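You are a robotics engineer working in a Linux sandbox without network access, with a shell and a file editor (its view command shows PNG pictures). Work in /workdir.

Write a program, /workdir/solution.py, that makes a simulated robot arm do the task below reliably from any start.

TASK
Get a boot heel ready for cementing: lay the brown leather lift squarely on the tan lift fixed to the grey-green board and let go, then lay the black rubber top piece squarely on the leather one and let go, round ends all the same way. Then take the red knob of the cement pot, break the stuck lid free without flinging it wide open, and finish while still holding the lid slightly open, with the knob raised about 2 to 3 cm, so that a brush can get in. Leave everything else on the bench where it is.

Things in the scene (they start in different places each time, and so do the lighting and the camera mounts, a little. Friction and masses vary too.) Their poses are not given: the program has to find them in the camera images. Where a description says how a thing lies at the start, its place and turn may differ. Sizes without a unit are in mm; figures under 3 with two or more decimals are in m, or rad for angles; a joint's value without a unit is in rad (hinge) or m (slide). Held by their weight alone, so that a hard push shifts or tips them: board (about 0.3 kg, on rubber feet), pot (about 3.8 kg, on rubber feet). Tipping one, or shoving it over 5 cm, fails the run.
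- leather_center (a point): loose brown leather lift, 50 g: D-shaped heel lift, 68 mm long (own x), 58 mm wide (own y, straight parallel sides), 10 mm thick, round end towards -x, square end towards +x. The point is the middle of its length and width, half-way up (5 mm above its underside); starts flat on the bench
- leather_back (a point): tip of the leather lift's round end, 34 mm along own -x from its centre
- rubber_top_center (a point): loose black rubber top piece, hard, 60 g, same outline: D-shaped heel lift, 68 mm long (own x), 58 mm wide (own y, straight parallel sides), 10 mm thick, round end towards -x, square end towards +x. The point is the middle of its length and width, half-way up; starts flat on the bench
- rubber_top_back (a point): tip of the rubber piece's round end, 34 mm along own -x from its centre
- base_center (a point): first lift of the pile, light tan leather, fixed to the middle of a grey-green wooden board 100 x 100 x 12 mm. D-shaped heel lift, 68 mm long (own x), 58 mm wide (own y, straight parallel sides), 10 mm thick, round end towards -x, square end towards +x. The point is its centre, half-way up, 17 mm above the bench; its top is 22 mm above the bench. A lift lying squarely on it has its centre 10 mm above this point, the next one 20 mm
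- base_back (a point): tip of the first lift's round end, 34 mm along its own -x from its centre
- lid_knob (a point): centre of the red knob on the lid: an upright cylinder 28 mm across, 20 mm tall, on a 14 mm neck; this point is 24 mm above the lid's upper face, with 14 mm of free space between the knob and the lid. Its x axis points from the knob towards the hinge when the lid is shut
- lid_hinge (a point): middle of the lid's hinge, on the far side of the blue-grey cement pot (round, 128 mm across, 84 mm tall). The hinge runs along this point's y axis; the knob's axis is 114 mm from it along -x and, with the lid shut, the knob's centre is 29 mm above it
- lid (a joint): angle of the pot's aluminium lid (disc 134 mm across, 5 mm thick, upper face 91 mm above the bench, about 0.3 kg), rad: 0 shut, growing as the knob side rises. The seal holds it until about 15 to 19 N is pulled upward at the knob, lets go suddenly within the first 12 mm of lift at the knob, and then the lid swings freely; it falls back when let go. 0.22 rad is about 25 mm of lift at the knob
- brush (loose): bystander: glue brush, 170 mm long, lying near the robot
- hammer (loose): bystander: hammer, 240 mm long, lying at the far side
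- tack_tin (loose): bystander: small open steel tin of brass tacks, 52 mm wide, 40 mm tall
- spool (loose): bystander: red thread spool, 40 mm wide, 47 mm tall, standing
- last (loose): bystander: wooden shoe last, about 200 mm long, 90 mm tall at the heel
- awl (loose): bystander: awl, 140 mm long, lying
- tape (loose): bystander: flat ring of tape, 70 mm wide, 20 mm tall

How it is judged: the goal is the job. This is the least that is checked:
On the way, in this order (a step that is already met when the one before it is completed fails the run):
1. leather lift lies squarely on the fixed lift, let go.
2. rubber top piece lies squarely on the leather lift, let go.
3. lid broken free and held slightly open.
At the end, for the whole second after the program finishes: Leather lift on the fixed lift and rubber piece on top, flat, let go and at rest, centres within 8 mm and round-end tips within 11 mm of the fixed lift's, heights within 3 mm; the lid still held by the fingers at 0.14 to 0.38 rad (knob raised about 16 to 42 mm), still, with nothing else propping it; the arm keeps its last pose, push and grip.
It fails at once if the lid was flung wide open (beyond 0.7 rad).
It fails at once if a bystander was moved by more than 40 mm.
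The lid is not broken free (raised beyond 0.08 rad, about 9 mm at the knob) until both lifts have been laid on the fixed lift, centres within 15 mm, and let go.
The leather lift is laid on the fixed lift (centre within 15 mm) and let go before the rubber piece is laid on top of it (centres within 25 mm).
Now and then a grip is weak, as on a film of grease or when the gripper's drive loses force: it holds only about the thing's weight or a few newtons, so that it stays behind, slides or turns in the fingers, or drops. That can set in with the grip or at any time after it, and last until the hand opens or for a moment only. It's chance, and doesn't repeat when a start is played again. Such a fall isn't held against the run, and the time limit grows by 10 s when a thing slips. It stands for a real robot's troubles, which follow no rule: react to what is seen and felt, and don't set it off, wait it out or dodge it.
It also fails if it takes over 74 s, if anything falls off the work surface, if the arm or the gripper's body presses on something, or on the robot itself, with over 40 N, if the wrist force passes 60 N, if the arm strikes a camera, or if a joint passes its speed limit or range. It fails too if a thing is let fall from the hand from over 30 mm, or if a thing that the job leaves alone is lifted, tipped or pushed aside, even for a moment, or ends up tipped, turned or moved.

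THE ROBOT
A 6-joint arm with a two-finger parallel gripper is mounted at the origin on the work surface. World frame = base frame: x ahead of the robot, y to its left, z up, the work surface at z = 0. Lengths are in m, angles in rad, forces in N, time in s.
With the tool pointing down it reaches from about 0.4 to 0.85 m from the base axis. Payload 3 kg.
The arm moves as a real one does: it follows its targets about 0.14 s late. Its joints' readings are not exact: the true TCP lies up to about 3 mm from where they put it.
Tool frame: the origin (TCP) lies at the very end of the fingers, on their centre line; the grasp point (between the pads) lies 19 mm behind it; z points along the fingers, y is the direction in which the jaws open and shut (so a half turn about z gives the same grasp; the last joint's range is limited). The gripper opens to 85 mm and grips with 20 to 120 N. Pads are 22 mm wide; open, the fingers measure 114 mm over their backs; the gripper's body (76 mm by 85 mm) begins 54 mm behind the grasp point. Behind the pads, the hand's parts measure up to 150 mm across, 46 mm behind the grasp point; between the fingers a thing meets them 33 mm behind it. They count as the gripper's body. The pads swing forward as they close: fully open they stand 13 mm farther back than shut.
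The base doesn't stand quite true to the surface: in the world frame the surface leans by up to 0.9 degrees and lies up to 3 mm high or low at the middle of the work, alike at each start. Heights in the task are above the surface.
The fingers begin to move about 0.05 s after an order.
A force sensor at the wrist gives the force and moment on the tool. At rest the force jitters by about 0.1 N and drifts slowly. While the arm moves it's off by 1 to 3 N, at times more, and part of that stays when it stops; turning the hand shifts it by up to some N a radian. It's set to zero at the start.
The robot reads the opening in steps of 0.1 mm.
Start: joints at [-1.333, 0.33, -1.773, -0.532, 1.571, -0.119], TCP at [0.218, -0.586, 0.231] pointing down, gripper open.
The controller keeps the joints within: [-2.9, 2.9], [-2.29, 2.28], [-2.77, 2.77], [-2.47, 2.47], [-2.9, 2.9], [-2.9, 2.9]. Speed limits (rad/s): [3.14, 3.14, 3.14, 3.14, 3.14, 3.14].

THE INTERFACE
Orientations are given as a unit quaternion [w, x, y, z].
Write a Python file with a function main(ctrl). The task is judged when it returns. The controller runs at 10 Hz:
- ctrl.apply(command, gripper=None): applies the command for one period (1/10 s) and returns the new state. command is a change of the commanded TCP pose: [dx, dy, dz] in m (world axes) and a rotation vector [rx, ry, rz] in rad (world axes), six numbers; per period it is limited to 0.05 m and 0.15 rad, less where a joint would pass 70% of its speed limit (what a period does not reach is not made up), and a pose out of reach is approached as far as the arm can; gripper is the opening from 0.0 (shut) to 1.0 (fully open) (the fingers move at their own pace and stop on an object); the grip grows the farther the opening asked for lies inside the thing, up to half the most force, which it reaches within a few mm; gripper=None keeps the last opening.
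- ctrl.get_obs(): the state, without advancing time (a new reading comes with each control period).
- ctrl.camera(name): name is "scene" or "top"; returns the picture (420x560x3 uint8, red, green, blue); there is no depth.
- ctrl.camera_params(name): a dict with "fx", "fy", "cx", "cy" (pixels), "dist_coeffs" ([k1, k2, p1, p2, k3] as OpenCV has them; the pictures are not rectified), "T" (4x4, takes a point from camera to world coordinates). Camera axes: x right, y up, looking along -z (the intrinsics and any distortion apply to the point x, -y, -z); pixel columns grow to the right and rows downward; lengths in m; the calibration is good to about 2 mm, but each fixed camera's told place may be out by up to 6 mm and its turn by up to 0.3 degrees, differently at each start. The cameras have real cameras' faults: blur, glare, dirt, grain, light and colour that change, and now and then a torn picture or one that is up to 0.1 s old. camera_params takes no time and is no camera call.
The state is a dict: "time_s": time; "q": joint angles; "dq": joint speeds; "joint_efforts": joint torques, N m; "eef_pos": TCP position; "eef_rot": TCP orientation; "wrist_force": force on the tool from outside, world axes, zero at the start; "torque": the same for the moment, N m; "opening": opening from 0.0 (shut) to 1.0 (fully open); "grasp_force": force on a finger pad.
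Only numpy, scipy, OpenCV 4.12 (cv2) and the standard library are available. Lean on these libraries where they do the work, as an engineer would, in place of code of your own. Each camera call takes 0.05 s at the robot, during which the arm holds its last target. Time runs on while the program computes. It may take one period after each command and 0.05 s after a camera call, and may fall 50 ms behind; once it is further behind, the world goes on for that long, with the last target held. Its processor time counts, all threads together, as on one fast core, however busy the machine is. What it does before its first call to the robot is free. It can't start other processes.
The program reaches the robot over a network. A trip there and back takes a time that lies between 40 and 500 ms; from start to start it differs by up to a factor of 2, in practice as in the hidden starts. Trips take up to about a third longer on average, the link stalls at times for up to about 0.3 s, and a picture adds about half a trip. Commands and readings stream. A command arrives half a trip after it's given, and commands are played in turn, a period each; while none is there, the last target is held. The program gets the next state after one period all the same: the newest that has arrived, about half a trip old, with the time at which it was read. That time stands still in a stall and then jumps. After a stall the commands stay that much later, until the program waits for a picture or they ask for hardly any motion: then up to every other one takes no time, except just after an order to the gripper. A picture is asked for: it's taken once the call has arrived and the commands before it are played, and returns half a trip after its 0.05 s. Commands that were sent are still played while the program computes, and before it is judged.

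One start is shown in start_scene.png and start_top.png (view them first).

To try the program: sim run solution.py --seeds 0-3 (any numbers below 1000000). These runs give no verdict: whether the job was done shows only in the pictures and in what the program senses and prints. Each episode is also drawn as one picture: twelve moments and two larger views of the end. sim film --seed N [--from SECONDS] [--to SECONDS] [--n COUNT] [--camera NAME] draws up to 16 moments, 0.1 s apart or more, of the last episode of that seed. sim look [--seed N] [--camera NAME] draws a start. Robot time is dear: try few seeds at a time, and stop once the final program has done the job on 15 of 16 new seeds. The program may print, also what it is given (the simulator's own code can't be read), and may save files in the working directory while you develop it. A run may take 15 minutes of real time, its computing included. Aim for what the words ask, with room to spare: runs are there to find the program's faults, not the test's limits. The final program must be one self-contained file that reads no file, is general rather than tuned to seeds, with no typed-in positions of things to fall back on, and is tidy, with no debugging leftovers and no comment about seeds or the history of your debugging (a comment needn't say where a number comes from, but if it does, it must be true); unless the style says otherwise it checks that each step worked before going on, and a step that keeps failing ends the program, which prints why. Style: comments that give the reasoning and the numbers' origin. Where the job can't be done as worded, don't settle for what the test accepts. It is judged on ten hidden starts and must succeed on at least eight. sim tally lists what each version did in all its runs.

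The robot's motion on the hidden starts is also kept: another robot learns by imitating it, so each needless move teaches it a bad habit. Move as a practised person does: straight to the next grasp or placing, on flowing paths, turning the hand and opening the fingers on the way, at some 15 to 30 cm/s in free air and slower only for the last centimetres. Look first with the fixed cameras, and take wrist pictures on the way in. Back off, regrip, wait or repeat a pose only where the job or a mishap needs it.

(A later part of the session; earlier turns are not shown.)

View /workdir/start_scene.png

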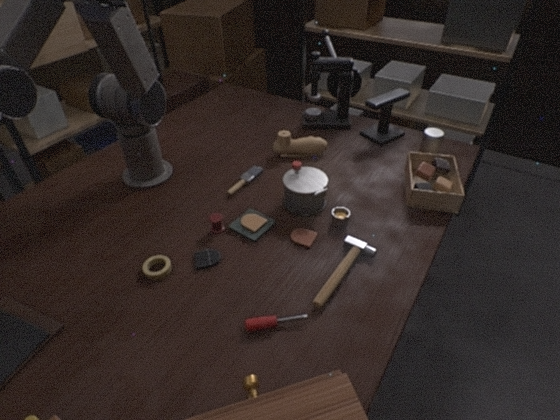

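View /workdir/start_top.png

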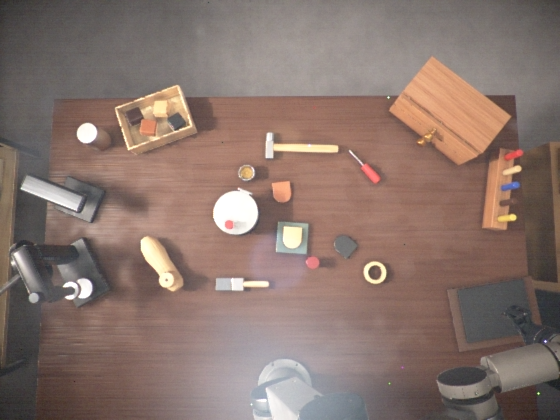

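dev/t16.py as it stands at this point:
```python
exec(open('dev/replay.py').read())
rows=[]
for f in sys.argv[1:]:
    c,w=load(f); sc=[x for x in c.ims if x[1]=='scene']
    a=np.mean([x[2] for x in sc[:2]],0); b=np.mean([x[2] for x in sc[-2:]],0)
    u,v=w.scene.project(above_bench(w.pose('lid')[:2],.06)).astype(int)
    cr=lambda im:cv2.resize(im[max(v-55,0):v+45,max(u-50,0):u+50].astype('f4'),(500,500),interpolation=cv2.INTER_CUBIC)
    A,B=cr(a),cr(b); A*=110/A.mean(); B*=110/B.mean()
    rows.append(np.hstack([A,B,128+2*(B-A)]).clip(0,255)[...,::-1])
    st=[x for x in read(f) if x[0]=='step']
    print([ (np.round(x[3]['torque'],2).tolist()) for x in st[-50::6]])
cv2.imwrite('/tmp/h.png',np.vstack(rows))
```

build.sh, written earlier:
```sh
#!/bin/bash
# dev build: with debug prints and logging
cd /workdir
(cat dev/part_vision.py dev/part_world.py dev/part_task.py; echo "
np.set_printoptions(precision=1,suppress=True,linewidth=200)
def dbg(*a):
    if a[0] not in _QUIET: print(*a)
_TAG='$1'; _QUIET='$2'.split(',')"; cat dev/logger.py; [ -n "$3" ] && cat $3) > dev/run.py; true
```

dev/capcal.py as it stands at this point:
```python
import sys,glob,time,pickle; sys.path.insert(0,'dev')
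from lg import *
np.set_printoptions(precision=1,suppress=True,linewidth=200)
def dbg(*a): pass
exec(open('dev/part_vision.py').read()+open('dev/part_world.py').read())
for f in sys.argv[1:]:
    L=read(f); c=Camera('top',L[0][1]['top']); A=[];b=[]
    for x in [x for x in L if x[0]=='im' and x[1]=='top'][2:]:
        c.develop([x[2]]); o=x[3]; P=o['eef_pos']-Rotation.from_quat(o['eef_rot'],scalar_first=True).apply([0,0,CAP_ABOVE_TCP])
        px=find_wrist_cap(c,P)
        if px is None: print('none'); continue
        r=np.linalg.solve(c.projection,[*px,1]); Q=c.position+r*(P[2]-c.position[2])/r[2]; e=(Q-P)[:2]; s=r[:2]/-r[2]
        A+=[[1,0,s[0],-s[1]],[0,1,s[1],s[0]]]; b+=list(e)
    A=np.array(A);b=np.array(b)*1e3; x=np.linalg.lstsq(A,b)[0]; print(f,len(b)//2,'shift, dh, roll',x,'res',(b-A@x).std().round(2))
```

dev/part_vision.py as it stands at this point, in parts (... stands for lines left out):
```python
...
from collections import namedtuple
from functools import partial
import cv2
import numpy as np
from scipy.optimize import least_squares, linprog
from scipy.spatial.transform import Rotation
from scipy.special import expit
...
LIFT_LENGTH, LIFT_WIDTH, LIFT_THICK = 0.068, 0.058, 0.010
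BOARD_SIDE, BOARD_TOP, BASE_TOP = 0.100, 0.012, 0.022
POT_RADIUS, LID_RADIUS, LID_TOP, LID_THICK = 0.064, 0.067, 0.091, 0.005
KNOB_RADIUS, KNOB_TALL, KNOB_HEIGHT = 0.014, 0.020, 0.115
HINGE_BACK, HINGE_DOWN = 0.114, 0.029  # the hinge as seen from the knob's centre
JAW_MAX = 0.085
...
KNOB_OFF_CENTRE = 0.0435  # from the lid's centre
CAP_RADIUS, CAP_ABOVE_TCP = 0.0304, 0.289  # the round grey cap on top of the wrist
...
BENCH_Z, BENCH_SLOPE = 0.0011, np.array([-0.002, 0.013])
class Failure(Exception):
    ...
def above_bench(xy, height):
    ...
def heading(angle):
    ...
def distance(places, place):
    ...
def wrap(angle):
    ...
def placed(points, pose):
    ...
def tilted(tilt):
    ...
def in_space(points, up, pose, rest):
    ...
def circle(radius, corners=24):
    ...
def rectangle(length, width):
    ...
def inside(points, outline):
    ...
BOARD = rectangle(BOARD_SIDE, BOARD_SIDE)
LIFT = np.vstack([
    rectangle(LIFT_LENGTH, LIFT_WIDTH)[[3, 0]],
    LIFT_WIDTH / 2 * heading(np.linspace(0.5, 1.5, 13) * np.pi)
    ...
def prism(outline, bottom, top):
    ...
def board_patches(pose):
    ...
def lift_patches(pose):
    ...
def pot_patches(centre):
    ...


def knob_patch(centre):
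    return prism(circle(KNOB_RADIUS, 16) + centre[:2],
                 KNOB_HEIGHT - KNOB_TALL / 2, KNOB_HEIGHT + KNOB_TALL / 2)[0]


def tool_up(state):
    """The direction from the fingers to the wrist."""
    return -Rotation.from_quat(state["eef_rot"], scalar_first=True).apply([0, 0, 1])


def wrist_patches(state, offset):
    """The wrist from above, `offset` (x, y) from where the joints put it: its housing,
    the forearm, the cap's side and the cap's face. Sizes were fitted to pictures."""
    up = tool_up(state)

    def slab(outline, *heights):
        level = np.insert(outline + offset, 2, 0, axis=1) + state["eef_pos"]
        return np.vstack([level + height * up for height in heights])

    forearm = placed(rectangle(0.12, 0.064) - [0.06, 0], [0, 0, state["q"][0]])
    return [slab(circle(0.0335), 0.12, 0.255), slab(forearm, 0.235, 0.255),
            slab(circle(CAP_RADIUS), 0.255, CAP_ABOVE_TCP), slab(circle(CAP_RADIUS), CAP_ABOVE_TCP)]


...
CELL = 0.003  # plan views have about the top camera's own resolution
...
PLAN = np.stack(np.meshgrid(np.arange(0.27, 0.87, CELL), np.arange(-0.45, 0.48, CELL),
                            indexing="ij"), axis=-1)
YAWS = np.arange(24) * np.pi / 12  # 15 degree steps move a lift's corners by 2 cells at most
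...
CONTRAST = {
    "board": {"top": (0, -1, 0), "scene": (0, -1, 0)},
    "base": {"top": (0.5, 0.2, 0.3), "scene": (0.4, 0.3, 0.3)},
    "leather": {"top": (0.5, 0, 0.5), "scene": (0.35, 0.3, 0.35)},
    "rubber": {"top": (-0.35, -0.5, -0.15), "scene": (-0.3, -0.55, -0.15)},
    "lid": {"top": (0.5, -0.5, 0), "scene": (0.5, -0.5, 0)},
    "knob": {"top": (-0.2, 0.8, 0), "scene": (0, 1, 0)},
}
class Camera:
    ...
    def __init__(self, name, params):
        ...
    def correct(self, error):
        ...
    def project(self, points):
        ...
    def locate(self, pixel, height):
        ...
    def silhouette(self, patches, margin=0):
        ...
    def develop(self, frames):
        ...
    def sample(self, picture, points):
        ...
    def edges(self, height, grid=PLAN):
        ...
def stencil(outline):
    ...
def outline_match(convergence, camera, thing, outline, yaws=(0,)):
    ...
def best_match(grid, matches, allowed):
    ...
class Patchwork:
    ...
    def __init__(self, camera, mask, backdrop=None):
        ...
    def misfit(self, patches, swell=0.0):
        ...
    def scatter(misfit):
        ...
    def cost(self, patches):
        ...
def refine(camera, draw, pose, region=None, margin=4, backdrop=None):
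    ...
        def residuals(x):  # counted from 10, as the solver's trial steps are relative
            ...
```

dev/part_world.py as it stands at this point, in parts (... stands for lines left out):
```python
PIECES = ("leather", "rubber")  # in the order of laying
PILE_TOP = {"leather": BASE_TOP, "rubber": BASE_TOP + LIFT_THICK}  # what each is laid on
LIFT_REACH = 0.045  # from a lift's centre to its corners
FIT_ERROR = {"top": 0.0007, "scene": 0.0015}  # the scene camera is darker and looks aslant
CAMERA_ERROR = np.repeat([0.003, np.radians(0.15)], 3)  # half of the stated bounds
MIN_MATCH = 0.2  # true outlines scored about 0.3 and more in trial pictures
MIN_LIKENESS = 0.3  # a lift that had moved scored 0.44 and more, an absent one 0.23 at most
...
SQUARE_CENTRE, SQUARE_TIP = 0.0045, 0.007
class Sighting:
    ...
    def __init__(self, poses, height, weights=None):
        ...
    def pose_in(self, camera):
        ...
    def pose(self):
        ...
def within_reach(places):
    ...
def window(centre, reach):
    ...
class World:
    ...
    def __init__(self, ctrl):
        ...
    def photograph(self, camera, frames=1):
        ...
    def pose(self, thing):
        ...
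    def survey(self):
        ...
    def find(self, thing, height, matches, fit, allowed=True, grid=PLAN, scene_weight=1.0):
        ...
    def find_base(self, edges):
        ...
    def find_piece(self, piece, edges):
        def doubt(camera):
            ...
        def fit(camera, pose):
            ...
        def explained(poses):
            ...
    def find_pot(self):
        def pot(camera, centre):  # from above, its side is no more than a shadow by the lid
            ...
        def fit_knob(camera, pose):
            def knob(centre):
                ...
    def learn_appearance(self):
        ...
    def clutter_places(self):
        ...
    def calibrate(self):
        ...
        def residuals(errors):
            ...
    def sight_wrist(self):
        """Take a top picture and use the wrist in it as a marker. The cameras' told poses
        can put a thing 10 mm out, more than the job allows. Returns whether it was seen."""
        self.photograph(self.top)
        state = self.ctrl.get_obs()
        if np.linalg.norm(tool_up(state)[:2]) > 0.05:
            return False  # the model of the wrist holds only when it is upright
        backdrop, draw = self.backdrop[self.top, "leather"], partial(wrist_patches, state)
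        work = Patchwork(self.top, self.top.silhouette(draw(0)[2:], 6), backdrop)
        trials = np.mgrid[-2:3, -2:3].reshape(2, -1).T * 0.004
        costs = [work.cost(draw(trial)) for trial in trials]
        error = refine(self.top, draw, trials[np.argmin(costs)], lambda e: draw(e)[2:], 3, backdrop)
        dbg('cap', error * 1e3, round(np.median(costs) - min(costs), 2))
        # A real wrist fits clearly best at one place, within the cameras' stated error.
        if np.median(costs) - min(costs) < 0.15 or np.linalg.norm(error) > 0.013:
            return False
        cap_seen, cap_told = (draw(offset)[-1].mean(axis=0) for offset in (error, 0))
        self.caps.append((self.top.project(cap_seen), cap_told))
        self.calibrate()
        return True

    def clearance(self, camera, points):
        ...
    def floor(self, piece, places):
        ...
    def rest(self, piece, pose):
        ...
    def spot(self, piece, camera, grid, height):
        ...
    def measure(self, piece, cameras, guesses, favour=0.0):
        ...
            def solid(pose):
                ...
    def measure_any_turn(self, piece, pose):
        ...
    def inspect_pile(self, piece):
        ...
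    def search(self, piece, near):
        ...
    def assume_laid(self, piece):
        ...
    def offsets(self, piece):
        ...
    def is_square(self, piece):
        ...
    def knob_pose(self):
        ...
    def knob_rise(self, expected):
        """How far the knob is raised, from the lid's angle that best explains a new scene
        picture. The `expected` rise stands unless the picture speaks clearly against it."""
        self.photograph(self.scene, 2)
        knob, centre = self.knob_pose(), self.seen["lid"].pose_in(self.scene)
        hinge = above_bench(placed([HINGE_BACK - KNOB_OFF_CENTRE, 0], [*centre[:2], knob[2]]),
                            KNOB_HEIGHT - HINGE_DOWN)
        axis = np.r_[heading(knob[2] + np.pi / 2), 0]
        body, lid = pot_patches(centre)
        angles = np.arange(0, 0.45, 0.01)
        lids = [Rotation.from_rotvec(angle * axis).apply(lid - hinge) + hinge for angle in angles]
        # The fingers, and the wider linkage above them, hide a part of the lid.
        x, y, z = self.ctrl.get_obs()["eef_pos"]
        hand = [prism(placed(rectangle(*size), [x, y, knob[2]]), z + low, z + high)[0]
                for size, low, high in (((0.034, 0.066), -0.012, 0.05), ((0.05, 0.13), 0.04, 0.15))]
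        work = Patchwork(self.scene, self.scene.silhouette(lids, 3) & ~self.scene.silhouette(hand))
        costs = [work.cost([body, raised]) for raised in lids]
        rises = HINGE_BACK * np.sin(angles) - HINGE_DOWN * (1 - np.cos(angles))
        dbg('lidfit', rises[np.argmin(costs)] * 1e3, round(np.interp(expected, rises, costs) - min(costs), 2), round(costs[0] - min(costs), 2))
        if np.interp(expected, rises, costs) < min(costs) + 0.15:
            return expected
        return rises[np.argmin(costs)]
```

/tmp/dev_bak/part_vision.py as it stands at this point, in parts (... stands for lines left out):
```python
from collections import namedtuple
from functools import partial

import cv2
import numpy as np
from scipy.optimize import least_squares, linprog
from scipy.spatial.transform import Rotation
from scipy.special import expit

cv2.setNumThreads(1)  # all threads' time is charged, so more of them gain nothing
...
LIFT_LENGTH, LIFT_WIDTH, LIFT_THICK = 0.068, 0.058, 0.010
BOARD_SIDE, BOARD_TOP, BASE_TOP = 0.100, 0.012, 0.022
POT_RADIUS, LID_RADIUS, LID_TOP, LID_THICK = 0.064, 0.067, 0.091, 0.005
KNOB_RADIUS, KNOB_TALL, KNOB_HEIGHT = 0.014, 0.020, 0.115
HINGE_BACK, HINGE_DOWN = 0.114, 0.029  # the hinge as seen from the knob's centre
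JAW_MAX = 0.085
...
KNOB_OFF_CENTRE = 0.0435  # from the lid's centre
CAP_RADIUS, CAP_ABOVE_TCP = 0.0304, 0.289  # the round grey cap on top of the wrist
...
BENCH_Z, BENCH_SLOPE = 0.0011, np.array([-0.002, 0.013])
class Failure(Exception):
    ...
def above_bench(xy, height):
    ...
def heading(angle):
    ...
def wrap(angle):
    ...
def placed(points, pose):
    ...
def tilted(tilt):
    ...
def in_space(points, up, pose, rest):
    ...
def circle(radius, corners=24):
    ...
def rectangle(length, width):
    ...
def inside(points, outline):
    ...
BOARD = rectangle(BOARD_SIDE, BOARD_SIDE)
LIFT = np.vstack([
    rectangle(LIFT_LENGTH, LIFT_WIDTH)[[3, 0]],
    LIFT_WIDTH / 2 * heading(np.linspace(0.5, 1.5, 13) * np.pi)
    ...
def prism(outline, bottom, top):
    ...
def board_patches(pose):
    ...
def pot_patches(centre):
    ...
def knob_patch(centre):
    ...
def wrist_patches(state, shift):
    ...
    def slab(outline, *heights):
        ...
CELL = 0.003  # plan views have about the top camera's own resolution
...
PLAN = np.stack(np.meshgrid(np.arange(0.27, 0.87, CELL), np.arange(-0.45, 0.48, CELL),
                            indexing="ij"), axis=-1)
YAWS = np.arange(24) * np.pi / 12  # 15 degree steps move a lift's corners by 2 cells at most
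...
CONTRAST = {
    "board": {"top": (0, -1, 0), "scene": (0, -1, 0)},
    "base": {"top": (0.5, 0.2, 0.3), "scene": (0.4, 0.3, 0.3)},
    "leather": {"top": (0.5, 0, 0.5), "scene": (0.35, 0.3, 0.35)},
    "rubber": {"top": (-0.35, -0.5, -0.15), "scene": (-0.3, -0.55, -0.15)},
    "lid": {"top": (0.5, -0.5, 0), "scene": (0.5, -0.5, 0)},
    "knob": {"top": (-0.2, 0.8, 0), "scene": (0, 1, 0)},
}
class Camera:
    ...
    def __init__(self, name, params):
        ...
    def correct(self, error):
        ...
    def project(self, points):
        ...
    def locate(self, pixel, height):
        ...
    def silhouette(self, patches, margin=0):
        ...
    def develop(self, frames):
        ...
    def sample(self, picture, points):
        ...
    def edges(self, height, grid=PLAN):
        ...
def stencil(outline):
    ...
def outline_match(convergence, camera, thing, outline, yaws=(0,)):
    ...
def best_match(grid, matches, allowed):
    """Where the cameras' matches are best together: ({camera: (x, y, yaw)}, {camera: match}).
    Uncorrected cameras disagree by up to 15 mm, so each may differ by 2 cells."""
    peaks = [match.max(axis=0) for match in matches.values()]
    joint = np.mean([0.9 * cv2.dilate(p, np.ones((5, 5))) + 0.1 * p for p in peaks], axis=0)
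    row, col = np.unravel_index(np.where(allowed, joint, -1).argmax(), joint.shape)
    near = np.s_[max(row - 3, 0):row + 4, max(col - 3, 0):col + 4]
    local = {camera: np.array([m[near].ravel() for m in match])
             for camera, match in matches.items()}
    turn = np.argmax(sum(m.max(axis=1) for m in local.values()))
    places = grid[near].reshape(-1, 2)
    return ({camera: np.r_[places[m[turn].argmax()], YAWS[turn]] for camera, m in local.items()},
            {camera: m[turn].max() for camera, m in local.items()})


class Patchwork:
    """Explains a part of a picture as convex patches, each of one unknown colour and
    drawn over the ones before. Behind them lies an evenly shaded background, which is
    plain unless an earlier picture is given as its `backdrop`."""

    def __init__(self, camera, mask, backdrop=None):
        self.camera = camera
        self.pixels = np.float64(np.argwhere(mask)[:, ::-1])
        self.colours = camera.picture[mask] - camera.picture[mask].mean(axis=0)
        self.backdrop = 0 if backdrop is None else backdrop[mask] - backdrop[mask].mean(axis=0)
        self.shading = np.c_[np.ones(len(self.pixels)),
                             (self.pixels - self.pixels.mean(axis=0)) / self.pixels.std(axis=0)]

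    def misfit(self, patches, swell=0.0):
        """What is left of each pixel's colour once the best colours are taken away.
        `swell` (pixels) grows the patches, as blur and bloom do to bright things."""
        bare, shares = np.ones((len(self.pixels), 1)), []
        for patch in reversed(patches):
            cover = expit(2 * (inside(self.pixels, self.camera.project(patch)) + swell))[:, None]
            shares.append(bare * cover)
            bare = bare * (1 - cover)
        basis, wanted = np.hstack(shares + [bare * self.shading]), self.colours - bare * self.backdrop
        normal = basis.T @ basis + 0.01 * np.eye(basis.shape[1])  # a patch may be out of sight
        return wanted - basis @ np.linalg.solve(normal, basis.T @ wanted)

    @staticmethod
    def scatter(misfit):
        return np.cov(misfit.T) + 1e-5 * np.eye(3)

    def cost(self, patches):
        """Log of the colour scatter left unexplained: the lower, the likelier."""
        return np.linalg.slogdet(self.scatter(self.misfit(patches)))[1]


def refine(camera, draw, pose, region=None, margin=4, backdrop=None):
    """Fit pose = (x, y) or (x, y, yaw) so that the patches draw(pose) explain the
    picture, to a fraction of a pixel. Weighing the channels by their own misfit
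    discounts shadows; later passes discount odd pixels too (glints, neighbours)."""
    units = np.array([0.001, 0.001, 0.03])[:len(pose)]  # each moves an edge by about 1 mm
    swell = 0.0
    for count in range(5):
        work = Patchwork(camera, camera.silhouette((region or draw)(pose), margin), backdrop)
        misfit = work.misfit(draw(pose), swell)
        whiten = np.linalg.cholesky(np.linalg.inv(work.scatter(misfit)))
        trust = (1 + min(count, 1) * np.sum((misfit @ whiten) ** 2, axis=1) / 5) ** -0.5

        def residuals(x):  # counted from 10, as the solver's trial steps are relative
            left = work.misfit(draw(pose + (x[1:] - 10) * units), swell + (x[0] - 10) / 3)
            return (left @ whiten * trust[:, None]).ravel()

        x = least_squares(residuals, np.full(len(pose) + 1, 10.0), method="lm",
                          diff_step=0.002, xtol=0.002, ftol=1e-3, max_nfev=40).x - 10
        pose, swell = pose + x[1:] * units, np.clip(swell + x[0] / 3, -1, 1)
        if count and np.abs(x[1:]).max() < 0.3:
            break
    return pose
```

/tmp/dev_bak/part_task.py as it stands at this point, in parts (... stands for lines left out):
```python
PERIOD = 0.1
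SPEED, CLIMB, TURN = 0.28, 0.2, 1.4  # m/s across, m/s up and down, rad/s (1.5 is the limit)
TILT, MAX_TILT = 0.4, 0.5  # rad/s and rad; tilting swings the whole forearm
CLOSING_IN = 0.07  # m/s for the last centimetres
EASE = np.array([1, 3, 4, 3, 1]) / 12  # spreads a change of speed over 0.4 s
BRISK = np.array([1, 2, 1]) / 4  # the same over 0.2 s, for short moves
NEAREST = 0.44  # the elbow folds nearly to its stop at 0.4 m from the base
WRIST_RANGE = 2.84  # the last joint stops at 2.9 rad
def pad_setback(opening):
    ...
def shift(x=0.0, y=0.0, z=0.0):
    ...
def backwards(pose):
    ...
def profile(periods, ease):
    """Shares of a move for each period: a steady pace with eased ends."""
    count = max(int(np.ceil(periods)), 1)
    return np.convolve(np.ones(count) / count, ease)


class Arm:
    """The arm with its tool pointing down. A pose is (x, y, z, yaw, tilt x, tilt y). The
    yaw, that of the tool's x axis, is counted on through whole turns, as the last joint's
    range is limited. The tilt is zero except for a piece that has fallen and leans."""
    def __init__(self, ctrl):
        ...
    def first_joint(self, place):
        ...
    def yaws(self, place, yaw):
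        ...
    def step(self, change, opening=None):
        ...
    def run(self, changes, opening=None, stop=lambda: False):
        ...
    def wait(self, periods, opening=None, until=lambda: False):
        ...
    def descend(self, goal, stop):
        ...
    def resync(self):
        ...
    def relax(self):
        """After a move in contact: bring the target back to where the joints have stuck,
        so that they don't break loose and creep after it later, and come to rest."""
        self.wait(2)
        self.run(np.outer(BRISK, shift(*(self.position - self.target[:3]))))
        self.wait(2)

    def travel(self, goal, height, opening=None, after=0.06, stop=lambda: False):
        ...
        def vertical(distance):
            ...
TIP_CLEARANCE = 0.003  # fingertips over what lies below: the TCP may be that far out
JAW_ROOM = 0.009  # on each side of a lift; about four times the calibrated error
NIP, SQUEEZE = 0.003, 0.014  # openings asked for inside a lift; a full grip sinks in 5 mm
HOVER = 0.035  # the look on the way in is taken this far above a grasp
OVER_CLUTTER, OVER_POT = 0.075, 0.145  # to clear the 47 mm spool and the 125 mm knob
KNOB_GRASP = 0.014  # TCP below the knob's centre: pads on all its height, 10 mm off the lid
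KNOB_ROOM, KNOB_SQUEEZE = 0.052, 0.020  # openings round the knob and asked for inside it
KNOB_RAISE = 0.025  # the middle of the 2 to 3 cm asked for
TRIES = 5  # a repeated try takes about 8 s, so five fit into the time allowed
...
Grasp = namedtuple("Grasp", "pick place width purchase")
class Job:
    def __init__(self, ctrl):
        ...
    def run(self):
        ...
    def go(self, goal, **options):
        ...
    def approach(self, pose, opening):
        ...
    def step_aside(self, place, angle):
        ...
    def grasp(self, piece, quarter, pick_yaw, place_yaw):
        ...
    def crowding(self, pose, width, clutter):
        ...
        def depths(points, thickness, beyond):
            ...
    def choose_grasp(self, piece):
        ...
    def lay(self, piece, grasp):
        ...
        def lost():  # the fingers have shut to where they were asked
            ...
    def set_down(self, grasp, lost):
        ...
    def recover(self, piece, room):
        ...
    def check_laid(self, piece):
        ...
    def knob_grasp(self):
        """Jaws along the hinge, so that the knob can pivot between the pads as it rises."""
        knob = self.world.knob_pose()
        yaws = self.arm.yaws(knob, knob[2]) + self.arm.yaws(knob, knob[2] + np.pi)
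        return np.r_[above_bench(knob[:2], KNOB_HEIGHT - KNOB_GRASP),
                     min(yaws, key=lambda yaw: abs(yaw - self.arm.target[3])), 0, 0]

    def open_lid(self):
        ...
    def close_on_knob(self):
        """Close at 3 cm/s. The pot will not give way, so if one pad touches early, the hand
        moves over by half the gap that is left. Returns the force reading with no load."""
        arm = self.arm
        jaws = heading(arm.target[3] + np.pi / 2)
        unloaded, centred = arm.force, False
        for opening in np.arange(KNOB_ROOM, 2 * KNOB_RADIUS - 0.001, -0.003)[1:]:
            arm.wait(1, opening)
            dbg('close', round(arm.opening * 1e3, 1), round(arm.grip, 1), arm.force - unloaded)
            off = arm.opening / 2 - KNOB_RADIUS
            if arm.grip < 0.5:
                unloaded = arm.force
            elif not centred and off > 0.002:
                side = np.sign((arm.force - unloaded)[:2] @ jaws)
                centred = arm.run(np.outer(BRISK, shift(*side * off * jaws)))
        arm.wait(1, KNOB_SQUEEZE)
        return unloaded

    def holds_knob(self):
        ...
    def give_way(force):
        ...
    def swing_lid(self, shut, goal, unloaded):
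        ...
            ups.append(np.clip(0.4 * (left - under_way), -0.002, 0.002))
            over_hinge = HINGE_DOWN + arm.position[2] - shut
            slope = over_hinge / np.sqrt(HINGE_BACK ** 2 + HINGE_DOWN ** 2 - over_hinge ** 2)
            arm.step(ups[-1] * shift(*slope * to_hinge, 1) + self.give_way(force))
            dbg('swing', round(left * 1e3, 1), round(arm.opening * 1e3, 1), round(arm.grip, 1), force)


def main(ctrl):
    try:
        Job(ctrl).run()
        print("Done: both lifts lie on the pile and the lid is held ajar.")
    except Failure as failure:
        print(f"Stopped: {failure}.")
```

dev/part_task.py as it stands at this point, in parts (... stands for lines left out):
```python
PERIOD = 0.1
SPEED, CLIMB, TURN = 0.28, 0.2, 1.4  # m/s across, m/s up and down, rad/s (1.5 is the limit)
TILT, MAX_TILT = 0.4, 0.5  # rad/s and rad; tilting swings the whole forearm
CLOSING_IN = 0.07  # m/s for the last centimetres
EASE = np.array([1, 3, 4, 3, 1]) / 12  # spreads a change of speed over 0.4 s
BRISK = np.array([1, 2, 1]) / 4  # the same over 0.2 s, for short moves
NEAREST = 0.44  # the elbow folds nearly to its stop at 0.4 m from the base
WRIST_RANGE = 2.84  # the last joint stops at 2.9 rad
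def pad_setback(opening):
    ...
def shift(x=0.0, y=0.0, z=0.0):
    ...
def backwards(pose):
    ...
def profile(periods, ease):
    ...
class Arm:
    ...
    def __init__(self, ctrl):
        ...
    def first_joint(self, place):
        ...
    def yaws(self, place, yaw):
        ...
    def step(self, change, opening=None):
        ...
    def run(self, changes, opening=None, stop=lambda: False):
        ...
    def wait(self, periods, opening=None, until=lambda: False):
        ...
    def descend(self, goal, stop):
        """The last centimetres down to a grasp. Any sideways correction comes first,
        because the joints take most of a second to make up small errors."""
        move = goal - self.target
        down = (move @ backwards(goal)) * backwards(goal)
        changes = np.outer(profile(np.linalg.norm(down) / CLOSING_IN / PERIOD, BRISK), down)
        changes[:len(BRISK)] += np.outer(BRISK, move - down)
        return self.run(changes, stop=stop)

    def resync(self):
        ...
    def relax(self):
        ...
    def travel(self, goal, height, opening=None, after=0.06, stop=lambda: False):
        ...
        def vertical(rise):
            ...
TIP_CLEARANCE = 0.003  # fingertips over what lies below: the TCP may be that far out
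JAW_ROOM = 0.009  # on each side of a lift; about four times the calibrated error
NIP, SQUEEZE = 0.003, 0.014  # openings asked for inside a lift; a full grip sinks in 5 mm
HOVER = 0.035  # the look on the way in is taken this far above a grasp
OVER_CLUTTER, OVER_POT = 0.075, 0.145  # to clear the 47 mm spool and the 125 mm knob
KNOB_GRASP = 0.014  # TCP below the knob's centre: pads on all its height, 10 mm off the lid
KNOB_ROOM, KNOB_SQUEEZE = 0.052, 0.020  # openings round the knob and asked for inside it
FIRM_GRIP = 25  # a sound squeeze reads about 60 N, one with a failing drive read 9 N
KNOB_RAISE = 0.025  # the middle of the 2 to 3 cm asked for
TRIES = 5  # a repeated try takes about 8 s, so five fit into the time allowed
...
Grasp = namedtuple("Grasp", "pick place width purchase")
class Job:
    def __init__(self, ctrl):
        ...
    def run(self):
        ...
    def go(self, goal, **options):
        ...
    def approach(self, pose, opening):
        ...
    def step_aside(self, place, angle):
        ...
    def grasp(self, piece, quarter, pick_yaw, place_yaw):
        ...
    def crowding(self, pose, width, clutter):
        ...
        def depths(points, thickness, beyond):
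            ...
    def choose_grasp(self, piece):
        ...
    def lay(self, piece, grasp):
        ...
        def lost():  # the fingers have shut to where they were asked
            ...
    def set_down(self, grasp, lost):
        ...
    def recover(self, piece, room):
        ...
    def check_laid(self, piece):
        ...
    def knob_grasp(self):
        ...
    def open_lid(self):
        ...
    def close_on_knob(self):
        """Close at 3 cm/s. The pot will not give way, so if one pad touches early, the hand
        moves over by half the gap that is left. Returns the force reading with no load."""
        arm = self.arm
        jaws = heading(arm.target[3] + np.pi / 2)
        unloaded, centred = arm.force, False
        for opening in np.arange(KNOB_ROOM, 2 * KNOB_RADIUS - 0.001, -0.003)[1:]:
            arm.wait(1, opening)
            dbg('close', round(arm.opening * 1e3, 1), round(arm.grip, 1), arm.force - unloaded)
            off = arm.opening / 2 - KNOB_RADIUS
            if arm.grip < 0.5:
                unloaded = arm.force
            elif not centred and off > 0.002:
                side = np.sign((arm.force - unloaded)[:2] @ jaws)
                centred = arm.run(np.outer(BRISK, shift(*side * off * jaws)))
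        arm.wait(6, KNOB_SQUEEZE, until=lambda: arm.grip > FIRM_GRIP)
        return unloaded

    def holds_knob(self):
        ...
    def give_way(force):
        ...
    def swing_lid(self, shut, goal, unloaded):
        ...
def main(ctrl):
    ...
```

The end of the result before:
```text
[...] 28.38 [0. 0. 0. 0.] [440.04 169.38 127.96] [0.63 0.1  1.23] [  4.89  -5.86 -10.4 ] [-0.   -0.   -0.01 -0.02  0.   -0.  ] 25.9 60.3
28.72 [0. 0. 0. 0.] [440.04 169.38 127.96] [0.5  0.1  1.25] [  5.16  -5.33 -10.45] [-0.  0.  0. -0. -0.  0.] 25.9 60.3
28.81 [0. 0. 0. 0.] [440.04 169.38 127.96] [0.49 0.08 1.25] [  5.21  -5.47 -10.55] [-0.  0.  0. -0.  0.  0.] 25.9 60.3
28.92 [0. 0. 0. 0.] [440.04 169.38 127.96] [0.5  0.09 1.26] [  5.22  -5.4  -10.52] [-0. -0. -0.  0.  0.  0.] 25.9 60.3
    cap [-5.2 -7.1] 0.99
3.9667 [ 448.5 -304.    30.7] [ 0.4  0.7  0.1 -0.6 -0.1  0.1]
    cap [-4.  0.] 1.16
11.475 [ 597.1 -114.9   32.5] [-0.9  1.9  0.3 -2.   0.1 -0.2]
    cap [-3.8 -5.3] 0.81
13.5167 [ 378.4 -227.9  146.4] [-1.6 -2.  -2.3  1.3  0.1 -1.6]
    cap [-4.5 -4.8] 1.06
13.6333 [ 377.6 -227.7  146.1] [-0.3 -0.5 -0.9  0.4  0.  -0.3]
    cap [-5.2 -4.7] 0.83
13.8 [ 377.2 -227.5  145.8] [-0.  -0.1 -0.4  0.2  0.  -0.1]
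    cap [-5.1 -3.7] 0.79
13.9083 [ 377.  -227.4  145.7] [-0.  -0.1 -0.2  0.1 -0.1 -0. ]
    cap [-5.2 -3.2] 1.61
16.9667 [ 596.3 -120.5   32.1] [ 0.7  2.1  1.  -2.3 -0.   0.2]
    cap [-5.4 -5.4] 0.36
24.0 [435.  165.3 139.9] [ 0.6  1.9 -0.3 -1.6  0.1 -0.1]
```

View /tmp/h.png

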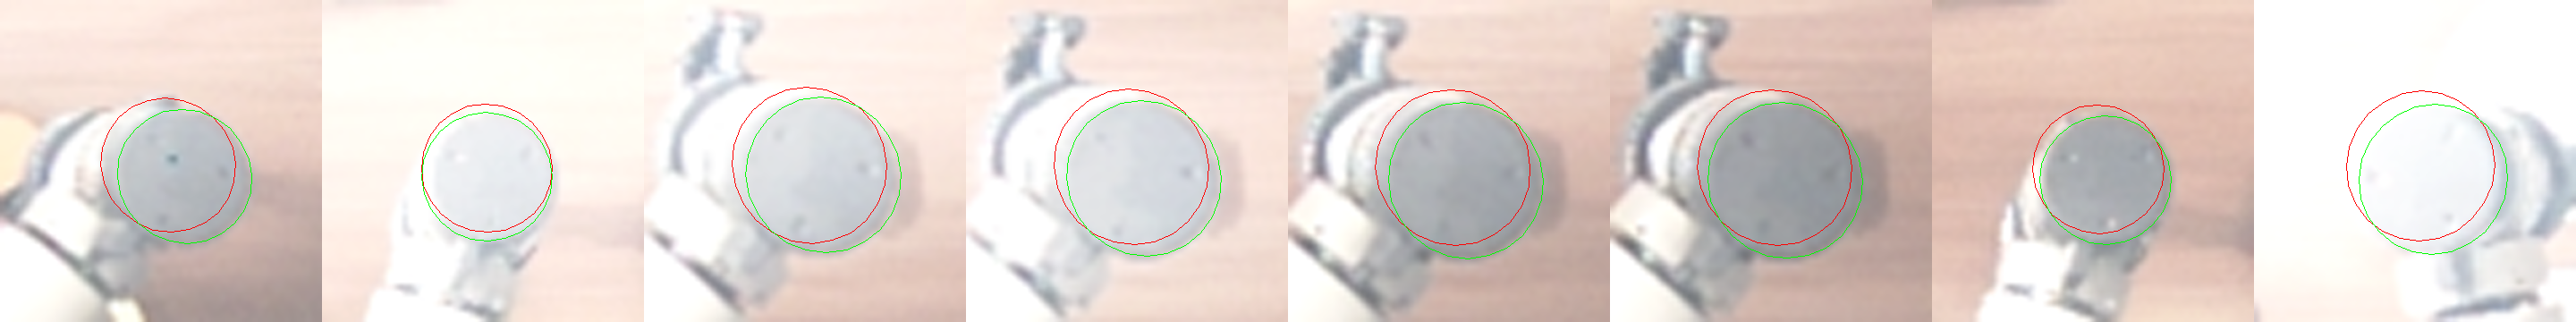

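```bash
cd /workdir && cat > dev/sub.py <<'EOF'
def sub(path, pairs):
    s=open(path).read()
    for a,b in pairs:
        assert s.count(a)==1,(path,s.count(a),a)
        s=s.replace(a,b)
    open(path,'w').write(s)
EOF
python3 - <<'EOF'
import sys; sys.path.insert(0,'dev')
from sub import sub
sub('dev/part_vision.py',[
('''def tool_up(state):
    """The direction from the fingers to the wrist."""
    return -Rotation.from_quat(state["eef_rot"], scalar_first=True).apply([0, 0, 1])
''','''def tool_turn(state):
    return Rotation.from_quat(state["eef_rot"], scalar_first=True)


def tool_tilt(state):
    """How the tool leans from straight down, as `tilted` takes it."""
    lean = Rotation.align_vectors(tool_turn(state).apply([0, 0, 1]), [0, 0, -1])[0]
    return lean.as_rotvec()[:2]
'''),
('    up = tool_up(state)\n','    up = tool_turn(state).apply([0, 0, -1])\n')])
sub('dev/part_world.py',[
('np.linalg.norm(tool_up(state)[:2]) > 0.05','np.linalg.norm(tool_tilt(state)) > 0.05'),
('''        x, y, z = self.ctrl.get_obs()["eef_pos"]
        hand = [prism(placed(rectangle(*size), [x, y, knob[2]]), z + low, z + high)[0]
                for size, low, high in (((0.034, 0.066), -0.012, 0.05), ((0.05, 0.13), 0.04, 0.15))]
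''','''        state = self.ctrl.get_obs()
        hand = [tool_turn(state).apply(list(product(*box))) + state["eef_pos"]
                for box in (([-0.017, 0.017], [-0.033, 0.033], [-0.05, 0.012]),
                            ([-0.025, 0.025], [-0.065, 0.065], [-0.15, -0.04]))]
''')])
sub('dev/part_vision.py',[('from functools import partial\n','from functools import partial\nfrom itertools import product\n')])
s=open('dev/part_task.py').read()
a=s.index('    @staticmethod\n    def give_way'); b=s.index('def main(ctrl)')
s=s[:a]+'''    @staticmethod
    def give_way(force):
        """A level step along the force, beyond the 1.5 N by which the reading wanders. The
        arm was measured to yield 1 mm to about 4 N, so a step takes off a quarter of the
        force, which is still stable with the reading 0.3 s late."""
        excess = force[:2] - np.clip(force[:2], -1.5, 1.5)
        return shift(*np.clip(6e-5 * excess, -0.0007, 0.0007))

    def swing_lid(self, shut, goal, unloaded):
        """Swing the hand about the hinge until the TCP is at height `goal`; at `shut` the
        lid is shut. The arm meters out the motion, so the lid can't fly when the seal lets
        go. The hand turns with the lid, because the knob pivots so stiffly between the pads
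        that the pot would be rocked. In contact the joints stick and stay up to 10 mm behind
        their target, so it is the measured height that is steered."""
        arm = self.arm
        yaw = self.world.knob_pose()[2]
        over_hinge = HINGE_DOWN - KNOB_GRASP  # the TCP's height, with the lid shut
        radius = np.hypot(HINGE_BACK, over_hinge)
        ups = []
        for _ in range(50):
            left, force = goal - arm.position[2], arm.force - unloaded
            under_way = sum(ups[-3:])  # orders of the last 0.3 s do not show in the reading yet
            if max(abs(left), abs(under_way)) < 0.0015 or not self.holds_knob():
                return
            if left < 0 and force[2] > 12:  # on the way down: the lid is shut
                return
            if force[2] < -35:  # the seal needs 19 N at most; 37 N would lift the pot
                raise Failure("the lid does not come free")
            ups.append(np.clip(0.4 * (left - under_way), -0.002, 0.002))
            rise = arm.position[2] - shut + sum(ups[-3:])
            start, bearing = np.arcsin(np.array([over_hinge, over_hinge + rise]) / radius)
            change = ups[-1] * shift(*np.tan(bearing) * heading(yaw), 1) + self.give_way(force)
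            tilt = (bearing - start) * heading(yaw + np.pi / 2)
            change[4:] = np.clip(tilt - arm.target[4:], -TILT * PERIOD, TILT * PERIOD)
            arm.step(change)
            dbg('swing', round(left * 1e3, 1), round(arm.opening * 1e3, 1), round(arm.grip, 1), force, tool_tilt(arm.ctrl.get_obs()) * 100, arm.target[4:] * 100, (arm.position - arm.target[:3]) * 1e3)


'''+s[b:]
open('dev/part_task.py','w').write(s)
sub('dev/part_task.py',[
('''        changes = np.outer(profile(np.linalg.norm(down) / CLOSING_IN / PERIOD, BRISK), down)
        changes[:len(BRISK)] += np.outer(BRISK, move - down)
        return self.run(changes, stop=stop)
''','''        legs = (np.outer(profile(np.linalg.norm(down) / CLOSING_IN / PERIOD, BRISK), down),
                np.outer(profile(np.linalg.norm(move[4:]) / TILT / PERIOD, BRISK), move - down))
        return self.run(map(sum, zip_longest(*legs, fillvalue=0)), stop=stop)
'''),
('''        self.run(np.outer(BRISK, shift(*(self.position - self.target[:3]))))
''','''        stuck = np.r_[self.position, self.target[3], tool_tilt(self.ctrl.get_obs())]
        self.run(np.outer(BRISK, stuck - self.target))
'''),
('The tilt is zero except for a piece that has fallen and leans.','The tilt is zero except for the lid and for a piece that leans.'),
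('''"""Jaws along the hinge, so that the knob can pivot between the pads as it rises."""''',
 '''"""Jaws along the hinge: the fingers stand clear of the lid's edge, and the knob can
        pivot between the pads if the hand's turn does not quite match the lid's."""'''),
('elif not centred and off > 0.002:','elif not centred and off > 0.001:'),
('''        arm.wait(6, KNOB_SQUEEZE, until=lambda: arm.grip > FIRM_GRIP)
''','''        # The squeezing pads swing down, which pressed on the lid with up to 25 N.
        arm.step(shift(z=0.002), KNOB_SQUEEZE)
        arm.wait(5, until=lambda: arm.grip > FIRM_GRIP)
'''),
])
sub('dev/part_vision.py',[('import product\n','import product, zip_longest\n')])
sub('dev/part_task.py',[('''"""Jaws along the hinge: the fingers stand clear of the lid's edge, and the knob can
        pivot between the pads if the hand's turn does not quite match the lid's."""''','''"""Jaws along the hinge, so that the knob can pivot between the pads if the hand's
        turn does not quite match the lid's."""''')])
EOF
dev/build.sh m "base,leather,rubber,lid,knob,hover,options,spot"; sim run dev/run.py --seeds 12-13; OMP_NUM_THREADS=1 python3 dev/t16.py log/m_*.pkl
```

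View /tmp/h.png

```text
seed 12: ran (27.68 s, 1.33 s of it while the program computed)
  peaks (forces smoothed over 0.04 s; joint_speed as a share of its limit): {'wrist_N': 38.51, 'joint_speed': 0.5}
  printed:
    log /workdir/log/m_37266
    cap [ 1.9 -2.1] 0.96
    grip leather 55.6 34.3 [-0.9  0.5  3. ] [-0.1 -0.3  0.7] 6.3667
    set down 1.0 [-1.5 -0.5 -0.5 -0.3 -0.5 -0.3 -0.3 -0.6 -0.7] [-2.3  1.   4.4] [-0.2 -0.2  1.5] 10.2583
    cap [2.5 0. ] 0.77
    fits [(array([0.4, 1.3]), -1.7, 32, -20.59), (array([0.5, 1.4]), -1.6, 32, -20.59)]
    grip rubber 56.0 47.5 [-11.9  -0.9  20.3] [-0.3 -0.3  0.7] 14.025
    set down -0.0 [-1.  -0.8 -0.3 -0.5 -0.6 -0.5 -0.5 -0.3 -0.5 -0.5  2.4] [-3.6  1.4  7.6] [ 0.3 -0.4  2. ] 17.2333
    cap [ 0.2 -0.9] 1.43
    fits [(array([-2.2,  0.4]), 0.9, 42, -19.91), (array([-2.1,  0.1]), 0.8, 42, -19.88)]
    close 51.5 0.0 [0.5 0.4 0.1]
    close 48.4 0.0 [ 0.  -0.5 -0.3]
    close 45.4 0.0 [ 0.1 -0.3  0. ]
    close 42.5 0.0 [-0.1  0.1  0.2]
    close 39.5 0.0 [-0.   0.1  0.1]
    close 36.5 0.0 [ 0.2  0.1 -0.1]
    close 34.0 0.0 [-0.1 -0.1  0. ]
    close 30.6 3.7 [-2.4 -7.2  4.4]
    swing 25.0 26.1 57.4 [-14.5 -18.9  30.2] [-0.4 -0.2] [0.  1.8] [ 0.7  0.4 -3.4]
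    swing 25.0 26.0 57.9 [-14.5 -19.   30.2] [-0.6  0.3] [0.  3.5] [ 0.2  0.8 -5.4]
    swing 24.9 26.0 58.6 [14.6 -6.8 16.5] [-0.9  2. ] [0.  5.3] [-2.4  1.2 -7.1]
    swing 24.6 26.0 59.2 [19.6 -2.6  3.7] [-0.9  4.1] [0.  5.6] [-5.   1.6 -8.9]
    swing 24.5 26.0 59.1 [13.1 -3.5  0. ] [-0.9  5.4] [0.  5.7] [-5.9  1.6 -9.7]
    swing 23.3 25.9 59.4 [11.4 -2.  -4.9] [-0.9  6.1] [0.  6.8] [ -6.6   1.6 -10.6]
    swing 22.1 25.9 59.6 [ 10.2  -1.  -10.1] [-0.9  7. ] [0.  7.8] [ -7.4   1.6 -11.5]
    swing 21.1 25.9 59.7 [  7.7  -1.  -12.9] [-1.   8.1] [0.  8.7] [ -7.9   1.6 -12.3]
    swing 19.9 25.9 61.1 [  2.2  -1.9 -12.7] [-0.7  9. ] [0.  9.8] [ -6.8   1.8 -10.7]
    swing 16.3 25.9 61.0 [-13.5  -6.    3.1] [-0.6  9.8] [ 0.  13.1] [-5.3  2.1 -9.3]
    swing 12.9 25.9 61.0 [-14.3  -5.8   1.9] [-0.6 11.6] [ 0.  16.1] [-4.9  2.3 -9.5]
    swing 11.1 25.9 61.0 [-13.6  -5.9   2.1] [-0.6 14.5] [ 0.  17.7] [-4.5  2.4 -9.2]
    swing 8.8 25.9 60.9 [-12.   -5.1   2.6] [-0.6 16.6] [ 0.  19.1] [-3.8  2.5 -8.1]
    swing 6.6 25.9 60.6 [-5.6 -2.7  0.9] [-0.5 18.3] [ 0.  19.8] [-3.2  2.4 -6.4]
    swing 4.3 25.9 60.4 [ 3.4  0.3 -4.2] [-0.4 19.4] [ 0.  20.3] [-2.9  2.3 -5. ]
    swing 2.7 25.9 60.3 [ 7.5  3.7 -6.3] [-0.3 20.1] [ 0. 21.] [-2.9  2.1 -3.9]
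    lidfit 23.12732510945565 0.08 2.69
    raised 24.707119802258244 24.257060755268302 25.86826697892272 [ 4.5  5.3 -5.4] 24.9333
    The leather piece was seen off by 1.4 mm (centre), 2.2 mm (tip).
    The rubber piece was seen off by 2.2 mm (centre), 2.2 mm (tip).
    Done at 24.9 s, holding the knob 25 mm up.
    after end: drift [0. 0. 0. 0. 0.] grip [25.9 60.4] [ 4.4  5.  -5.2]
seed 13: ran (26.33 s, 1.42 s of it while the program computed)
  peaks (forces smoothed over 0.04 s; joint_speed as a share of its limit): {'wrist_N': 42.86, 'joint_speed': 0.35}
  printed:
    log /workdir/log/m_51965
    cap [ 1.5 -2.1] 1.18
    grip leather 55.7 35.0 [-1.3  0.3  4.8] [ 0.2 -0.4  0.9] 5.65
    set down 0.5 [-0.3 -0.3 -0.3 -0.2 -0.5 -0.4 -0.3 -0.3 -0.6  1.3] [-5.3  1.2 11.5] [-0.  -0.2  2. ] 8.45
    cap [-1.3  0.4] 0.39
    fits [(array([1.6, 1.3]), 0.2, 32, -17.34), (array([1.6, 1.6]), -0.1, 32, -17.33)]
    grip rubber 55.9 45.8 [-6.6 -1.6 14.7] [ 0.4 -0.   1.1] 12.2833
    set down -0.0 [-0.5 -1.5 -0.8 -1.  -1.1 -1.  -0.7 -0.7 -0.8 -0.5  0.2] [-0.7  1.   6. ] [ 0.1 -0.3  2.3] 15.2833
    cap [3.4 3. ] 0.89
    fits [(array([-2. , -0.6]), 2.8, 42, -16.84), (array([-2.2, -0.5]), 1.8, 42, -16.85)]
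    close 52.0 0.0 [-0.1  0.2 -0.6]
    close 49.0 0.0 [ 0.1 -0.2  0.1]
    close 46.0 0.0 [0.1 0.3 0.3]
    close 43.0 0.0 [-0.1 -0.1 -0. ]
    close 40.1 0.0 [ 0.1  0.1 -0. ]
    close 37.0 0.0 [-0.1 -0.2  0.1]
    close 34.0 0.0 [ 0.1  0.  -0.1]
    close 31.0 1.0 [-0.4 -2.   0.8]
    swing 25.0 26.1 56.9 [-15.  -19.2  35.4] [-0.2 -0.2] [0.  1.8] [ 0.3  1.2 -3.6]
    swing 25.0 26.0 57.8 [-15.3 -18.9  35.5] [-0.3  0.2] [0.1 3.5] [ 0.   1.2 -5.4]
    swing 24.8 26.0 58.8 [11.9  5.6 16.5] [-0.3  1.9] [0.1 5.5] [-2.3  0.2 -7.1]
    swing 24.4 26.0 59.1 [15.   8.5  1.5] [-0.5  3.8] [0.1 5.8] [-4.4 -0.8 -8.7]
    swing 24.1 25.9 59.2 [11.7  8.7 -2.7] [-0.5  5.4] [0.1 6.1] [-5.2 -1.2 -9.3]
    swing 22.7 25.9 59.5 [10.6  8.7 -6.9] [-0.6  6.3] [0.1 7.4] [ -5.9  -1.6 -10.2]
    swing 21.6 25.9 59.9 [  8.3   6.8 -11. ] [-0.7  7.2] [0.1 8.3] [ -6.5  -1.9 -11.1]
    swing 20.5 25.9 59.8 [  4.6   3.4 -12.4] [-0.8  7.4] [0.2 9.3] [ -7.1  -2.  -13. ]
    swing 20.3 25.9 59.8 [  3.7   2.8 -13.2] [-0.8  7.4] [0.2 9.4] [ -7.7  -2.1 -15. ]
    swing 20.3 25.9 61.2 [  3.7   2.8 -13.2] [-0.4  8.9] [0.2 9.4] [ -5.6  -1.1 -10.7]
    swing 14.1 25.9 61.2 [-12.4  -5.8   2.2] [-0.4  9. ] [ 0.3 13.4] [ -5.4  -0.8 -12.5]
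    swing 13.9 25.9 61.1 [-12.   -5.7   1.5] [-0.4  9.5] [ 0.3 15.2] [ -5.1  -0.6 -13.4]
    swing 12.8 25.9 61.0 [-11.7  -5.7   1.4] [-0.5  9.9] [ 0.3 16.2] [ -4.5  -0.3 -13.8]
    swing 11.2 25.9 60.9 [-11.   -6.1   0.3] [-0.5 10.3] [ 0.3 17.7] [ -4.  -0. -14.]
    swing 9.3 25.9 60.9 [-10.1  -6.6  -1.1] [-0.5 12.5] [ 0.3 18.8] [ -3.6   0.1 -13.5]
    swing 7.5 25.9 60.7 [-8.  -6.1 -1.5] [-0.4 14.5] [ 0.3 19.4] [ -2.9   0.2 -12. ]
    swing 5.2 25.9 60.4 [-2.6 -3.3 -3.1] [-0.3 15.9] [ 0.3 20.1] [-2.3  0.1 -9.9]
    swing 2.7 25.9 60.3 [ 5.6  0.8 -8.1] [-0.2 17.2] [ 0.4 21.1] [-2.1 -0.  -7.8]
    lidfit 26.266900683402202 0.1 2.04
    raised 28.657160323289286 26.895243321997455 25.86826697892272 [-4.9  5.9 -4.8] 23.525
    The leather piece was seen off by 2.1 mm (centre), 2.0 mm (tip).
    The rubber piece was seen off by 2.1 mm (centre), 3.0 mm (tip).
    Done at 23.5 s, holding the knob 29 mm up.
    after end: drift [0.1 0.  0.  0.  0. ] grip [25.9 60.5] [-4.4  5.3 -4.6]
seed 12 drawn, picture: /workdir/pics/film_89_12.png
seed 13 drawn, picture: /workdir/pics/film_89_13.png
2 run
[[0.01, 0.0, 0.0], [0.02, -0.01, 0.0], [-2.93, 1.51, -0.13], [-0.51, -2.82, -0.15], [-1.11, 2.61, -0.09], [0.85, -2.01, -0.22], [0.86, -1.06, -0.25], [0.86, -1.05, -0.26], [0.87, -1.06, -0.25]]
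[[0.0, -0.01, 0.0], [-0.0, -0.01, 0.02], [-3.72, 2.69, -0.08], [1.5, -2.03, 0.28], [-0.92, 2.18, 0.25], [0.97, -1.77, 0.19], [1.08, 1.19, 0.07], [1.08, 1.19, 0.09], [1.08, 1.19, 0.08]]
[ WARN:0@2.551] global loadsave.cpp:1063 imwrite_ Unsupported depth image for selected encoder is fallbacked to CV_8U.
```

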